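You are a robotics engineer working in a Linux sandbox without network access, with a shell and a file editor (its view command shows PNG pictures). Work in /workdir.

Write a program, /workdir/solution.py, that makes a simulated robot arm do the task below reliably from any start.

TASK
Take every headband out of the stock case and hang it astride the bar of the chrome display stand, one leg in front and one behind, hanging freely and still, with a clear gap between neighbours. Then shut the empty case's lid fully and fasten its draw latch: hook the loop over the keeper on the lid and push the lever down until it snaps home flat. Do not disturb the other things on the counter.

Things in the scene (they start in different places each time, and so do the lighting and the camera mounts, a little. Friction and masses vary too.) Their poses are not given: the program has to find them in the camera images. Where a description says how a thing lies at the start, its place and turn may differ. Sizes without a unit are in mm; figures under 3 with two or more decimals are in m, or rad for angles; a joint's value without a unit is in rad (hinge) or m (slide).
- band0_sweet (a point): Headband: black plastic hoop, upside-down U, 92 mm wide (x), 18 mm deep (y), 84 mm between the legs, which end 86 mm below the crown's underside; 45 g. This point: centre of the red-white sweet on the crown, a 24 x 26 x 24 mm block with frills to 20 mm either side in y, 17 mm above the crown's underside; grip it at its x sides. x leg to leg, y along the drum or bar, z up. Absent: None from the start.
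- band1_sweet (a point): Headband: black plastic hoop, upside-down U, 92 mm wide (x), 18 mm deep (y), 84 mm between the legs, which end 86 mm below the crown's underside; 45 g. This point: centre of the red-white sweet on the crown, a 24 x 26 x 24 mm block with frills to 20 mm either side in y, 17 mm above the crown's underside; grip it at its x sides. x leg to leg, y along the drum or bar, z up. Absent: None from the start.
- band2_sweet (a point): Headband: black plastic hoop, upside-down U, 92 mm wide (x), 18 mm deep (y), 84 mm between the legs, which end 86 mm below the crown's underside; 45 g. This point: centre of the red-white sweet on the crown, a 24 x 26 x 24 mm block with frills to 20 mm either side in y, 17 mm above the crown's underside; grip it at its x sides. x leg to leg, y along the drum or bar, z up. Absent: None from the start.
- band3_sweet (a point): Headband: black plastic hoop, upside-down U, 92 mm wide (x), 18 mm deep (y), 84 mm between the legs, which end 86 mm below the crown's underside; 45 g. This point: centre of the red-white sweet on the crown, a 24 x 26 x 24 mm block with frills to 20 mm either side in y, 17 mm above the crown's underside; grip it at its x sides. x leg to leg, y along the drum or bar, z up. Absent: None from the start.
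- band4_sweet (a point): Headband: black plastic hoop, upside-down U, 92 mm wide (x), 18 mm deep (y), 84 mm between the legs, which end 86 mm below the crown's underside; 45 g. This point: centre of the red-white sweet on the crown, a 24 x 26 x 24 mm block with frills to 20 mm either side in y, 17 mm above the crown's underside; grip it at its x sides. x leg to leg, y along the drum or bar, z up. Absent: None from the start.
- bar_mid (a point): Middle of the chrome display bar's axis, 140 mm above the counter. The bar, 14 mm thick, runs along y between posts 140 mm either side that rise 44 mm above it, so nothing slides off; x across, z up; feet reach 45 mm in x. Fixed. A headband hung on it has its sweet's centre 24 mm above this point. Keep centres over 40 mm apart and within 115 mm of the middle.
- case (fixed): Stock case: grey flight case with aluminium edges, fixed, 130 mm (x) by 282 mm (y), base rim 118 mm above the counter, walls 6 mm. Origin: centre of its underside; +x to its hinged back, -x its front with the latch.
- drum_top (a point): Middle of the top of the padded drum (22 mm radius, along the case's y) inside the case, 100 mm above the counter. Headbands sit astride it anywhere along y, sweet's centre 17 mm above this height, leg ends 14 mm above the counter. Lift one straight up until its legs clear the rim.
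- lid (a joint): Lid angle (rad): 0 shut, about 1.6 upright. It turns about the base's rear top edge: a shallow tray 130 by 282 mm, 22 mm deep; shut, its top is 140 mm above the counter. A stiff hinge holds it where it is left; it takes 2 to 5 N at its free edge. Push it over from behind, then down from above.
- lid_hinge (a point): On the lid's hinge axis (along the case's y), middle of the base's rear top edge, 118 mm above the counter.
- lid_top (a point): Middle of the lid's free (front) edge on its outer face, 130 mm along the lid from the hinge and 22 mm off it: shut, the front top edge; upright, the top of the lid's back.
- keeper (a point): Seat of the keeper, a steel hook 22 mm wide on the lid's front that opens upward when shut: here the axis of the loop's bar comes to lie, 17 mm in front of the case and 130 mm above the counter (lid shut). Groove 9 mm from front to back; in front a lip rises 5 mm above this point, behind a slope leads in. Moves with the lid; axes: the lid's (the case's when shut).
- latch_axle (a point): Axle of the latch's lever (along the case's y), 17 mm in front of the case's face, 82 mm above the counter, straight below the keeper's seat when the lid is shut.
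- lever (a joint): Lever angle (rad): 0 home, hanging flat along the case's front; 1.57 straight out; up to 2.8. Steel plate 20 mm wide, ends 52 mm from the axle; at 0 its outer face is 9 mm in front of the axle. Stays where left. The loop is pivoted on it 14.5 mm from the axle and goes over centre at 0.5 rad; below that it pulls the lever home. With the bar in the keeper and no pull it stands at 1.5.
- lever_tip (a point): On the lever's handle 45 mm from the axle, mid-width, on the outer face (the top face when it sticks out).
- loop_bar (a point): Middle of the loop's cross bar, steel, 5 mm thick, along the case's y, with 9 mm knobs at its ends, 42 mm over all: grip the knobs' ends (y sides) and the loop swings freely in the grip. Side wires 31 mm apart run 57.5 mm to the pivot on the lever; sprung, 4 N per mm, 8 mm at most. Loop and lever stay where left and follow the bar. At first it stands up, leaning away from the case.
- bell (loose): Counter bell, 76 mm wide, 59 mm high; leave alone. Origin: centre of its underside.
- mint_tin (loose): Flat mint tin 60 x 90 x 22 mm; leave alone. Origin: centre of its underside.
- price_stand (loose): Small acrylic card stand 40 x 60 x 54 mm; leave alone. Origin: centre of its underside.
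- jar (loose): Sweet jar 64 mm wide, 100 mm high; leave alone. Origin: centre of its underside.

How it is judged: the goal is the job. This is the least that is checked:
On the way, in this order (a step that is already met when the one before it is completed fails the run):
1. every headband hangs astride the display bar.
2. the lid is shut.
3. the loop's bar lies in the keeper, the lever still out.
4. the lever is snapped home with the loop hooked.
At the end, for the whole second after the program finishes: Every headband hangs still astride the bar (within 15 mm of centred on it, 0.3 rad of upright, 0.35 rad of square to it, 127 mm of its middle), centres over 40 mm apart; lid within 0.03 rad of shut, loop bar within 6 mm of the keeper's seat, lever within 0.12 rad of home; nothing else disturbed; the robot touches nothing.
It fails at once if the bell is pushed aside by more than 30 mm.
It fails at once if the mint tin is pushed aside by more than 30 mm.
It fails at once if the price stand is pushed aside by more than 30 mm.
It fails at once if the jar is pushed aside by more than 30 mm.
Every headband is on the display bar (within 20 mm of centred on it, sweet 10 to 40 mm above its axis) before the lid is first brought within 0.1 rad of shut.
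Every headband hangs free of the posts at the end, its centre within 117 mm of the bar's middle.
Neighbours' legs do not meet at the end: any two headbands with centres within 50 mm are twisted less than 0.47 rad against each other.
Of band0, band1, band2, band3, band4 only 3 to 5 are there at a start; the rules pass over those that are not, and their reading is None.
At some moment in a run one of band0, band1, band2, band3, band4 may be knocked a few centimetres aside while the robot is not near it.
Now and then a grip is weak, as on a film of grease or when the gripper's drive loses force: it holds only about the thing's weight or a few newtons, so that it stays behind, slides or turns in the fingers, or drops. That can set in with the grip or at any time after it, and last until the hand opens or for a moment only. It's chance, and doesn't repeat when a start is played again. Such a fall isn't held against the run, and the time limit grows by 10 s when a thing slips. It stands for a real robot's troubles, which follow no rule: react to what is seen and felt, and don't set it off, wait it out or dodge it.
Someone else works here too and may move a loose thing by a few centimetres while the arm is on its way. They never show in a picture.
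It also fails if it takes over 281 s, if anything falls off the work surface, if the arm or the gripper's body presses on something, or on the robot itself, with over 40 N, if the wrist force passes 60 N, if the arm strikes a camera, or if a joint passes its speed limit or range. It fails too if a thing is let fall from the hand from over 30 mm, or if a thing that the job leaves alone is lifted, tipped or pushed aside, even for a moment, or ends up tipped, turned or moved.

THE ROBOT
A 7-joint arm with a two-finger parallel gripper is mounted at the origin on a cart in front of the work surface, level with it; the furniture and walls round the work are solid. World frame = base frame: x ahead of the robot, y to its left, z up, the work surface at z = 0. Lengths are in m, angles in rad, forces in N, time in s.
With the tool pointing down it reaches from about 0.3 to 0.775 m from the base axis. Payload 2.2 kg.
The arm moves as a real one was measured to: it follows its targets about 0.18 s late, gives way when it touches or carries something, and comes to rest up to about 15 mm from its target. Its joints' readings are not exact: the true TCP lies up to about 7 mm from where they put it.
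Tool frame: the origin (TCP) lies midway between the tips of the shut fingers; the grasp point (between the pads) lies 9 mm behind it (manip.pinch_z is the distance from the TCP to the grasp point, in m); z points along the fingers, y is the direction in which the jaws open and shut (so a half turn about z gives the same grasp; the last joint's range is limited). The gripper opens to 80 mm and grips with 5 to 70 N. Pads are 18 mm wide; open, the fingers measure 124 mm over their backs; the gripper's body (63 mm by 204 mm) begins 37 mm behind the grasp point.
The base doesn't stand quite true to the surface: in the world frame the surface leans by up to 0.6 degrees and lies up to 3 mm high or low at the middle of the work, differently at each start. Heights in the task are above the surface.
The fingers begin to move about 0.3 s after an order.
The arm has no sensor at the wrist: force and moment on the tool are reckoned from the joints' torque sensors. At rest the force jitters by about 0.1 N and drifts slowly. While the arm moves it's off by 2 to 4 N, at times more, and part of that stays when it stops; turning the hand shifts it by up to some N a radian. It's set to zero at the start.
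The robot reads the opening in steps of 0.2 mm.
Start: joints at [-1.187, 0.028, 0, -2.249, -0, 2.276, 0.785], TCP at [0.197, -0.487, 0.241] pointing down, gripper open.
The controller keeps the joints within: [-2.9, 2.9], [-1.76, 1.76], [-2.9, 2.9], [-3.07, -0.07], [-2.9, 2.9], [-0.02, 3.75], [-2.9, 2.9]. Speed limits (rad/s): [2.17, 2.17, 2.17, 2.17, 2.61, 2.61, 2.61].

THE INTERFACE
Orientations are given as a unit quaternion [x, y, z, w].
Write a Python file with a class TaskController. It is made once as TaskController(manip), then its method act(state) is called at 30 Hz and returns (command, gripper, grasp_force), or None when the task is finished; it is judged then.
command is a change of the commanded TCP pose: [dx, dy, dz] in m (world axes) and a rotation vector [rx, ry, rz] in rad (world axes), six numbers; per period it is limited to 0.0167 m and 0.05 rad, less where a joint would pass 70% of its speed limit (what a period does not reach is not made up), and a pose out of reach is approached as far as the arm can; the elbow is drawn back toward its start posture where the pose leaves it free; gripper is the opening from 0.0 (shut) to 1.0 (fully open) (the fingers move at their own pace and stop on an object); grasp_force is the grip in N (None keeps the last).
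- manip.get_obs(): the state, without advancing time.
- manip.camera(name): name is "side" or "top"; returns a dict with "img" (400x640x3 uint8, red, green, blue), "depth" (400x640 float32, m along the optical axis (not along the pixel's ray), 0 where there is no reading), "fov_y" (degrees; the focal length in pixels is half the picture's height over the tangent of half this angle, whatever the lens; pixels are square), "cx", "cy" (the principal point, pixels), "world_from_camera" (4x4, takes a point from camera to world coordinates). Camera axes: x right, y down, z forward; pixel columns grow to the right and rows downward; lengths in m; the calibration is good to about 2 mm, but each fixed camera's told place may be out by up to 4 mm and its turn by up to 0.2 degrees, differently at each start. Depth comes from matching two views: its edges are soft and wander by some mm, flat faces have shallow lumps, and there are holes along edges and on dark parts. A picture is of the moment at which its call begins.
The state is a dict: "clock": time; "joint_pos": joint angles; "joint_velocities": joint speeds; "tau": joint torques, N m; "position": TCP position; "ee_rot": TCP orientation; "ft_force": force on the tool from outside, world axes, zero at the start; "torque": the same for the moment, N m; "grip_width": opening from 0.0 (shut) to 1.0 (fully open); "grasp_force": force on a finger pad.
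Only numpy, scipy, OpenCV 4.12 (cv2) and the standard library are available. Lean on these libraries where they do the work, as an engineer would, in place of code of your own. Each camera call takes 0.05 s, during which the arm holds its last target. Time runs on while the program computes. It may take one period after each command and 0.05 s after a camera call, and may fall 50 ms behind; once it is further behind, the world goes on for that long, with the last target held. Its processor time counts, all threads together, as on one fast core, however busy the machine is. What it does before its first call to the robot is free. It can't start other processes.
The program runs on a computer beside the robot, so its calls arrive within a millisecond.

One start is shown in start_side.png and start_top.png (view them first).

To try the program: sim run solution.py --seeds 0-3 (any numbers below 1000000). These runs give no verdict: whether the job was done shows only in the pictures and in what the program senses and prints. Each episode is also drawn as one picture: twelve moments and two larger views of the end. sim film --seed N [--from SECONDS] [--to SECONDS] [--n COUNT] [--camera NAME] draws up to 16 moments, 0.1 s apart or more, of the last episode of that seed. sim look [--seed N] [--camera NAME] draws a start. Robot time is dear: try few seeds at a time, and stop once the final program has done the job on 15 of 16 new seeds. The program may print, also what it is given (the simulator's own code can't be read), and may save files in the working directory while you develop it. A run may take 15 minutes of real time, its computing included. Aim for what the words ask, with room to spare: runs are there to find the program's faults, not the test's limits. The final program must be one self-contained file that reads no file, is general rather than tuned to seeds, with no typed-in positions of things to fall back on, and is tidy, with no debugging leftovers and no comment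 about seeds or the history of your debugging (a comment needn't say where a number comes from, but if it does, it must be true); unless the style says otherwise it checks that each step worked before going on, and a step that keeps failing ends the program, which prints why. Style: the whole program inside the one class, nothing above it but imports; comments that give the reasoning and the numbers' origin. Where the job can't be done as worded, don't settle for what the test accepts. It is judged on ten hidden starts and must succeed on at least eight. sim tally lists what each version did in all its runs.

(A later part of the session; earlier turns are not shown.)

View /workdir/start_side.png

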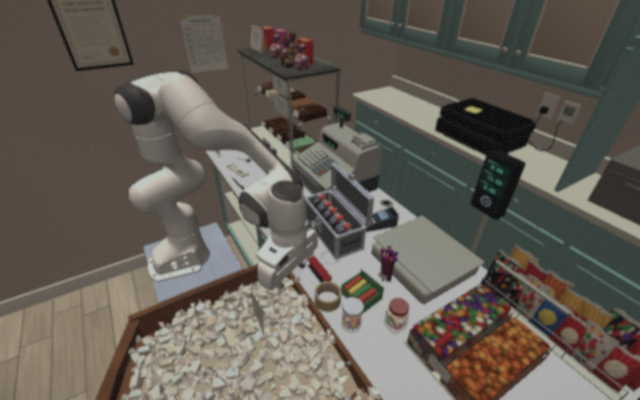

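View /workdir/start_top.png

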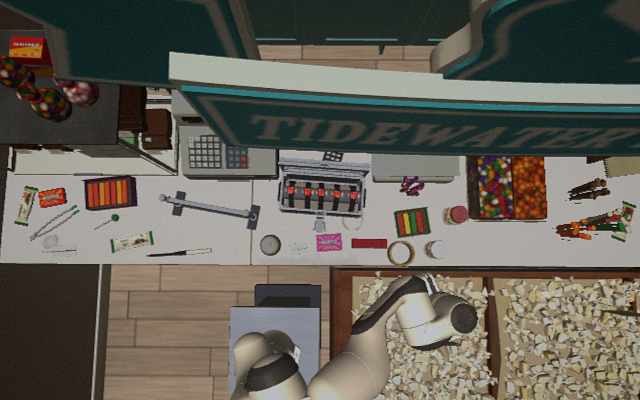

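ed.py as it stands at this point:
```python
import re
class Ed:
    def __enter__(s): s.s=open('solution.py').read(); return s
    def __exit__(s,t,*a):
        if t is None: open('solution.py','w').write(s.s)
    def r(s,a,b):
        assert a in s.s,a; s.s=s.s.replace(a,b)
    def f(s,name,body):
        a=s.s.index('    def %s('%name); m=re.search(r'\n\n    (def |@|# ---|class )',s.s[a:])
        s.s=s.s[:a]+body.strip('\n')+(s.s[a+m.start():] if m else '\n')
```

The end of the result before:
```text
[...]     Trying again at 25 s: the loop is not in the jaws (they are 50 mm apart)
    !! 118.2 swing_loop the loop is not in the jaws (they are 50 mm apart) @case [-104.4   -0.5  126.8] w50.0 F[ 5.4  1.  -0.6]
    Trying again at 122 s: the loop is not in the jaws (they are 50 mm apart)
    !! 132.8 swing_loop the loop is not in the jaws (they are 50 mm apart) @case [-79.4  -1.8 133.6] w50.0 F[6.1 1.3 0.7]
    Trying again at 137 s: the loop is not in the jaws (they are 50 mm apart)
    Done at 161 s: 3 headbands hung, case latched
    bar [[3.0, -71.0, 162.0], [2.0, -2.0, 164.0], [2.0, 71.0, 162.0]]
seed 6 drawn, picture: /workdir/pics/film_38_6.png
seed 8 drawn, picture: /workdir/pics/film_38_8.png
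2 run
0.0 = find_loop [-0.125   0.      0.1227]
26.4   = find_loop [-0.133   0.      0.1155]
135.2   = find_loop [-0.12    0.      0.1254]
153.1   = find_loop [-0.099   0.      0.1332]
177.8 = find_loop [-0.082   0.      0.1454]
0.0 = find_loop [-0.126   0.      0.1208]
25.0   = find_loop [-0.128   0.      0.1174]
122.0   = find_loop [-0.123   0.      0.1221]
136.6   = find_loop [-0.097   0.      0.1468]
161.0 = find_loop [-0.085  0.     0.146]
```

```bash
cd /workdir; python3 - <<'E'
from ed import Ed
with Ed() as e:
    e.r('''            return self.touch(self.goal + self.case.turn.apply([x, 0, z]), force, 0.012)
''','''            contact = yield from self.touch(self.goal + self.case.turn.apply([x, 0, z]), force, 0.012)
            self.check_grip(self.KNOBS, "loop")
            return contact
''')
    e.r('''0.028, 8.0)
        self.check_grip(self.KNOBS, "loop")
''','''0.028, 8.0)
''')
    e.r('''pulled forward
        self.check_grip(self.KNOBS, "loop")
''','''pulled forward
''')
    e.r("abs(sweet[0]) / 0.007","abs(sweet[0]) / 0.009")
    e.r("The limits on offset and twist are under half of what the task allows.","The limits lie well inside the task's: 15 mm off the bar, 0.35 rad of twist, 40 mm between\n        neighbours and 115 mm from the middle.")
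    e.r("        astray = np.abs(hung[:, 1] - slots)\n",""); e.r("faults = astray / 0.003","faults = np.abs(hung[:, 1] - slots) / 0.003")
    e.r("    SWEET_LYING = 0.015                     # 2 mm above its middle, to keep the fingertips off the counter","    SWEET_LYING = 0.015     # 2 mm above a lying sweet's middle, to keep the fingertips off the counter")
E
awk 'length>118' solution.py; sim run solution.py --seeds 100-107 | grep -v drawn
```

```text
seed 100: ran (144.46 s, 1.06 s of it while the program computed)
  peaks (forces smoothed over 0.04 s; joint_speed as a share of its limit): {'wrist_N': 17.05, 'joint_speed': 0.54}; upsets: ['band4 knocked at 8.1 s']
  printed:
    Done at 142 s: 4 headbands hung, case latched
seed 101: ran (144.52 s, 1.09 s of it while the program computed)
  peaks (forces smoothed over 0.04 s; joint_speed as a share of its limit): {'wrist_N': 17.68, 'joint_speed': 0.58}; upsets: ['band0 knocked at 30.4 s']
  printed:
    Done at 142 s: 4 headbands hung, case latched
seed 102: ran (146.77 s, 1.06 s of it while the program computed)
  peaks (forces smoothed over 0.04 s; joint_speed as a share of its limit): {'wrist_N': 15.92, 'joint_speed': 0.52}; upsets: ['band2 knocked at 23.0 s']
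  printed:
    Done at 145 s: 4 headbands hung, case latched
seed 103: ran (145.59 s, 1.02 s of it while the program computed)
  peaks (forces smoothed over 0.04 s; joint_speed as a share of its limit): {'wrist_N': 15.67, 'joint_speed': 0.54}; upsets: ['band3 knocked at 23.4 s']
  printed:
    Done at 144 s: 4 headbands hung, case latched
seed 104: ran (143.56 s, 0.92 s of it while the program computed)
  peaks (forces smoothed over 0.04 s; joint_speed as a share of its limit): {'wrist_N': 16.68, 'joint_speed': 0.52}; upsets: ['band0 knocked at 29.1 s']
  printed:
    Done at 142 s: 4 headbands hung, case latched
seed 105: ran (144.56 s, 0.89 s of it while the program computed)
  peaks (forces smoothed over 0.04 s; joint_speed as a share of its limit): {'wrist_N': 16.79, 'joint_speed': 0.52}; upsets: ['band1 knocked at 29.1 s']
  printed:
    Done at 143 s: 4 headbands hung, case latched
seed 106: ran (146.81 s, 0.94 s of it while the program computed)
  peaks (forces smoothed over 0.04 s; joint_speed as a share of its limit): {'wrist_N': 16.51, 'joint_speed': 0.52}; upsets: ['band1 knocked at 47.2 s']
  printed:
    Done at 145 s: 4 headbands hung, case latched
seed 107: ran (166.69 s, 1.06 s of it while the program computed)
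  peaks (forces smoothed over 0.04 s; joint_speed as a share of its limit): {'wrist_N': 17.39, 'joint_speed': 0.52}; upsets: ['band1 knocked at 51.3 s']
  printed:
    Done at 165 s: 5 headbands hung, case latched
8 run
```

```bash
cd /workdir; sim tally | tail -4; sim run solution.py --seeds 108-115 | grep -v drawn; sim tally | tail -2
cat > fin.py <<'E'
import glob,cv2,numpy as np,os,sys
o=[]
for s in range(int(sys.argv[1]),int(sys.argv[2])+1):
    f=sorted(glob.glob(f'pics/film_*_{s}.png'),key=os.path.getmtime)
    if not f: print('no pic',s); continue
    im=cv2.resize(cv2.imread(f[-1])[835:965,100:400],None,fx=2.7,fy=2.7,interpolation=cv2.INTER_CUBIC); cv2.putText(im,str(s),(5,22),0,.8,(0,255,255),2); o.append(im)
if len(o)%2:o.append(o[0]*0)
cv2.imwrite(sys.argv[3],np.vstack([np.hstack(o[i:i+2]) for i in range(0,len(o),2)]))
E
python3 fin.py 100 107 pics/a.png; python3 fin.py 108 115 pics/b.png
```

View /workdir/pics/a.png

View /workdir/pics/b.png

```text
version 15, dev.py: 1 runs, on seeds 5; peak wrist force 20 N, highest fall 6 mm, largest shift of a thing to be left alone 0 mm
version 16, dev.py: 2 runs, on seeds 6,8; peak wrist force 42 N, highest fall 120 mm, largest shift of a thing to be left alone 0 mm
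version 17, dev.py: 2 runs, on seeds 6,8; peak wrist force 18 N, highest fall 0 mm, largest shift of a thing to be left alone 0 mm
version 18, solution.py as it stands: 8 runs, on seeds 100-107; peak wrist force 18 N, highest fall 0 mm, largest shift of a thing to be left alone 0 mm
seed 108: ran (160.51 s, 0.91 s of it while the program computed)
  peaks (forces smoothed over 0.04 s; joint_speed as a share of its limit): {'wrist_N': 16.57, 'joint_speed': 0.66}; upsets: ['band2 knocked at 53.9 s']
  printed:
    Done at 158 s: 5 headbands hung, case latched
seed 109: ran (127.37 s, 0.97 s of it while the program computed)
  peaks (forces smoothed over 0.04 s; joint_speed as a share of its limit): {'wrist_N': 16.92, 'joint_speed': 0.52}
  printed:
    Done at 125 s: 3 headbands hung, case latched
seed 110: ran (152.02 s, 4.93 s of it while the program computed)
  peaks (forces smoothed over 0.04 s; joint_speed as a share of its limit): {'wrist_N': 16.83, 'joint_speed': 0.51}; upsets: ['band2 knocked at 48.8 s']
  printed:
    Trying again at 123 s: cannot find the missing headband standing or lying on the counter
    Trying again at 128 s: the hand has no room to pick up the dropped headband
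    Trying again at 134 s: cannot find the missing headband standing or lying on the counter
    Trying again at 139 s: cannot find the missing headband standing or lying on the counter
    Trying again at 145 s: cannot find the missing headband standing or lying on the counter
    Stopped at 151 s: cannot find the missing headband standing or lying on the counter, and trying again did not help
seed 111: ran (143.91 s, 0.84 s of it while the program computed)
  peaks (forces smoothed over 0.04 s; joint_speed as a share of its limit): {'wrist_N': 17.18, 'joint_speed': 0.53}; upsets: ['band0 knocked at 12.8 s']
  printed:
    Done at 142 s: 4 headbands hung, case latched
seed 112: ran (130.93 s, 1.13 s of it while the program computed)
  peaks (forces smoothed over 0.04 s; joint_speed as a share of its limit): {'wrist_N': 16.64, 'joint_speed': 0.52}; upsets: ['band1 knocked at 53.8 s']
  printed:
    Done at 129 s: 3 headbands hung, case latched
seed 113: ran (129.4 s, 1.0 s of it while the program computed)
  peaks (forces smoothed over 0.04 s; joint_speed as a share of its limit): {'wrist_N': 16.14, 'joint_speed': 0.54}
  printed:
    Done at 127 s: 3 headbands hung, case latched
seed 114: ran (129.97 s, 0.93 s of it while the program computed)
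  peaks (forces smoothed over 0.04 s; joint_speed as a share of its limit): {'wrist_N': 16.11, 'joint_speed': 0.54}; upsets: ['band0 knocked at 8.9 s']
  printed:
    Done at 128 s: 3 headbands hung, case latched
seed 115: ran (127.68 s, 0.92 s of it while the program computed)
  peaks (forces smoothed over 0.04 s; joint_speed as a share of its limit): {'wrist_N': 16.49, 'joint_speed': 0.53}; upsets: ['band0 knocked at 34.2 s']
  printed:
    Done at 126 s: 3 headbands hung, case latched
8 run
version 17, dev.py: 2 runs, on seeds 6,8; peak wrist force 18 N, highest fall 0 mm, largest shift of a thing to be left alone 0 mm
version 18, solution.py as it stands: 16 runs, on seeds 100-115; peak wrist force 18 N, highest fall 74 mm, largest shift of a thing to be left alone 0 mm
```

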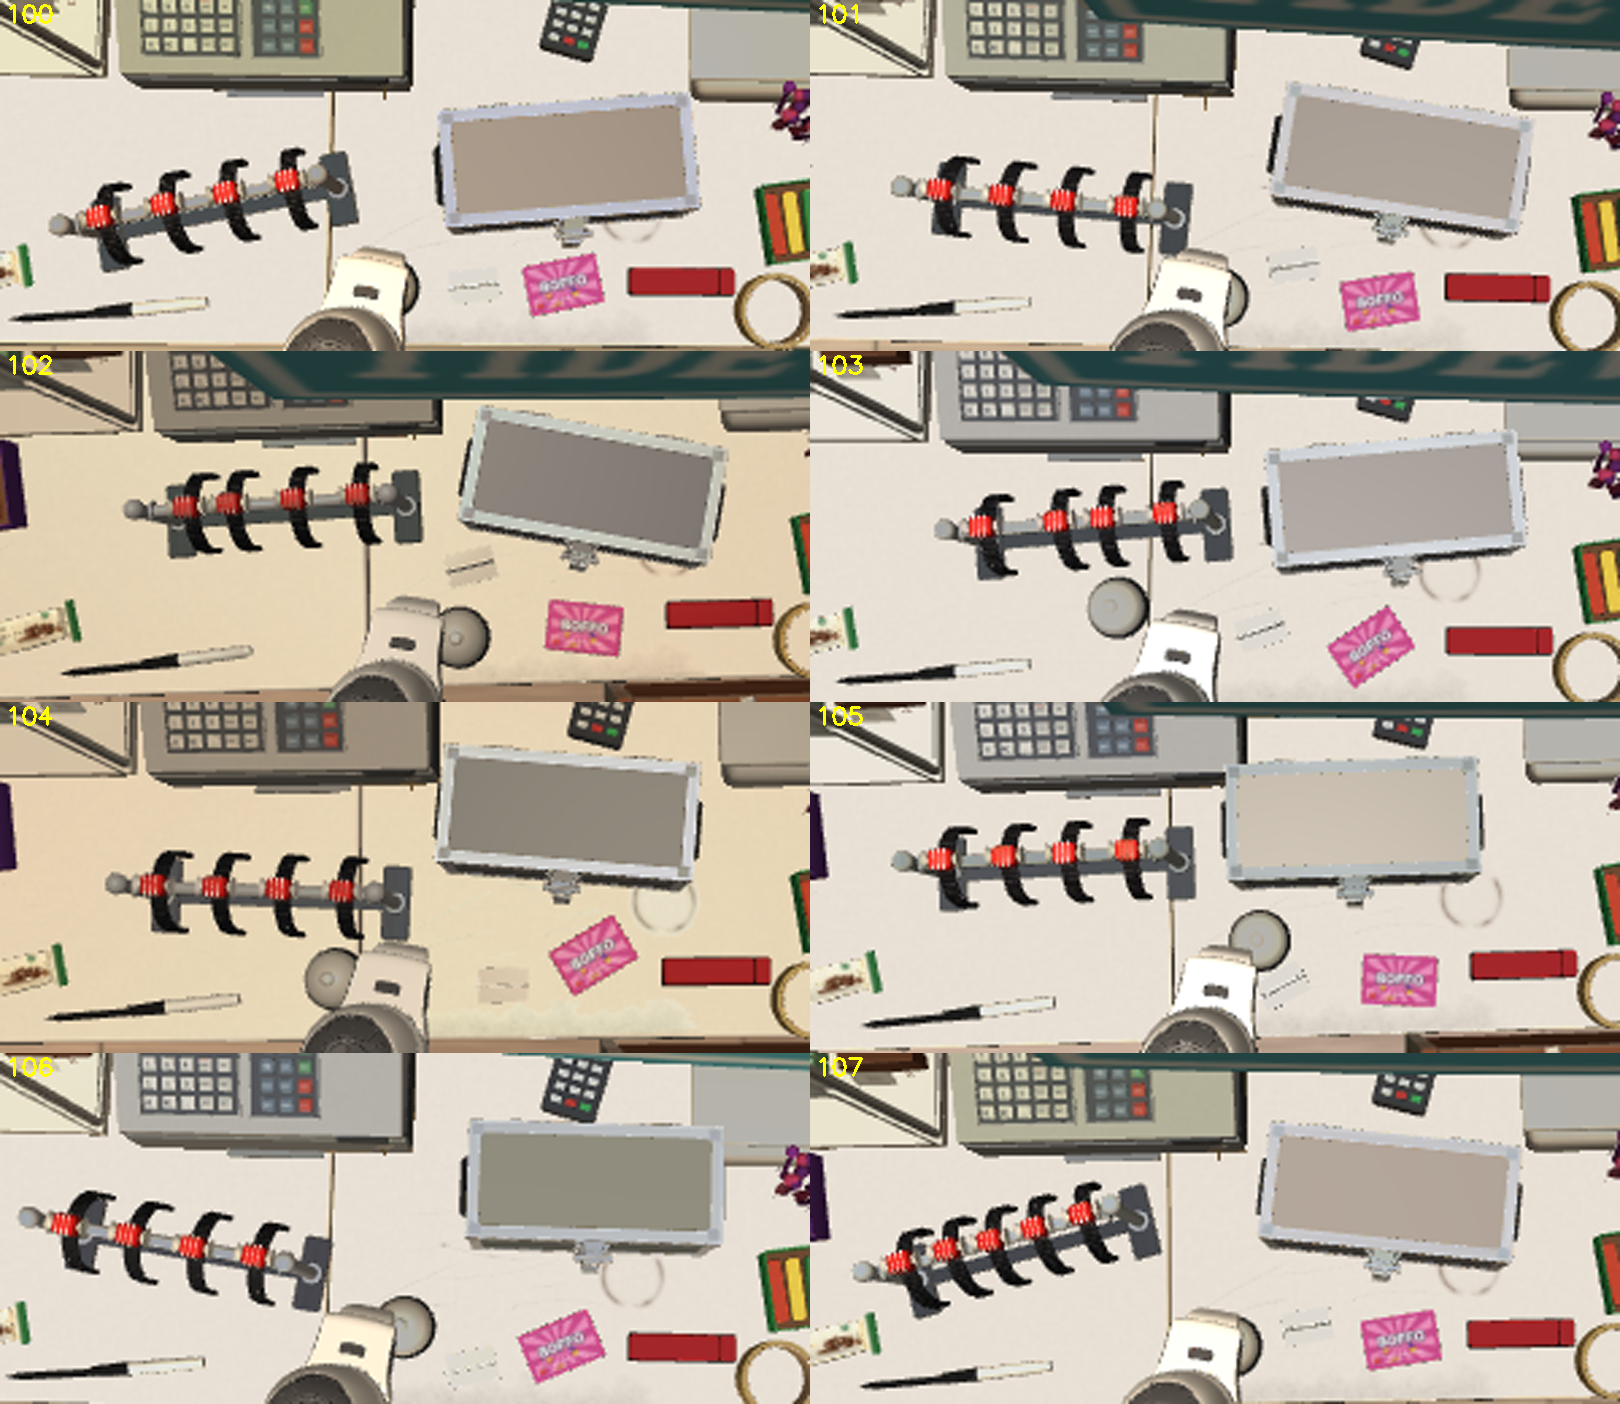

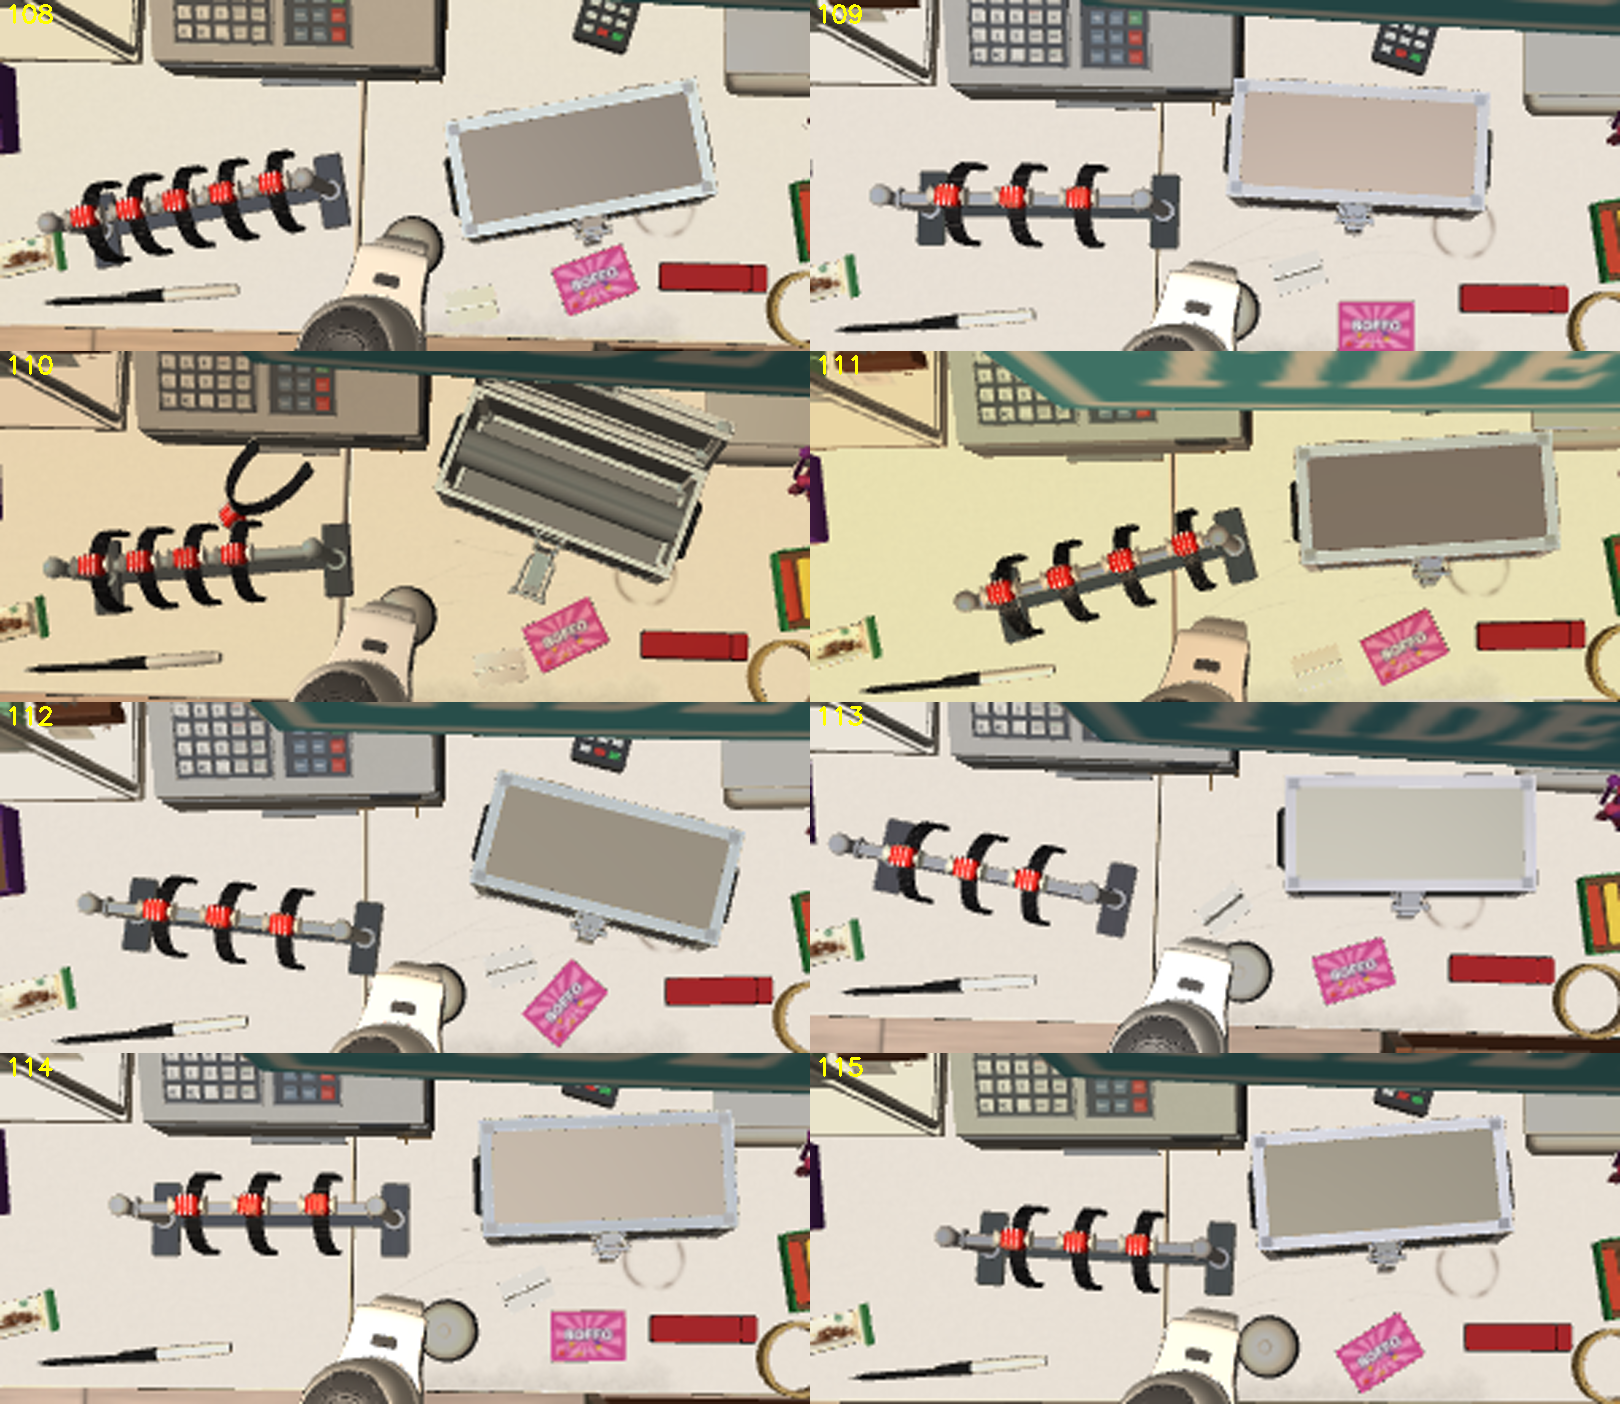

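```bash
cd /workdir; a=$(sim film --seed 110 --from 42 --to 72 --n 16 --camera top | awk '{print $2}'); b=$(sim film --seed 102 --from 20 --to 42 --n 2 --camera top| awk '{print $2}'); c=$(sim film --seed 103 --from 20 --to 42 --n 2 --camera top| awk '{print $2}'); python3 - $a $b $c <<'E'
import cv2,sys,numpy as np
a,b,c=[cv2.imread(f) for f in sys.argv[1:]]; print(a.shape,b.shape)
cv2.imwrite('pics/a.png',cv2.resize(a,None,fx=1.5,fy=1.5,interpolation=cv2.INTER_CUBIC)); cv2.imwrite('pics/b.png',cv2.resize(np.vstack([b,c]),None,fx=1.5,fy=1.5,interpolation=cv2.INTER_CUBIC))
E
```

View /workdir/pics/a.png

View /workdir/pics/b.png

```text
(900, 1200, 3) (450, 1200, 3)
```

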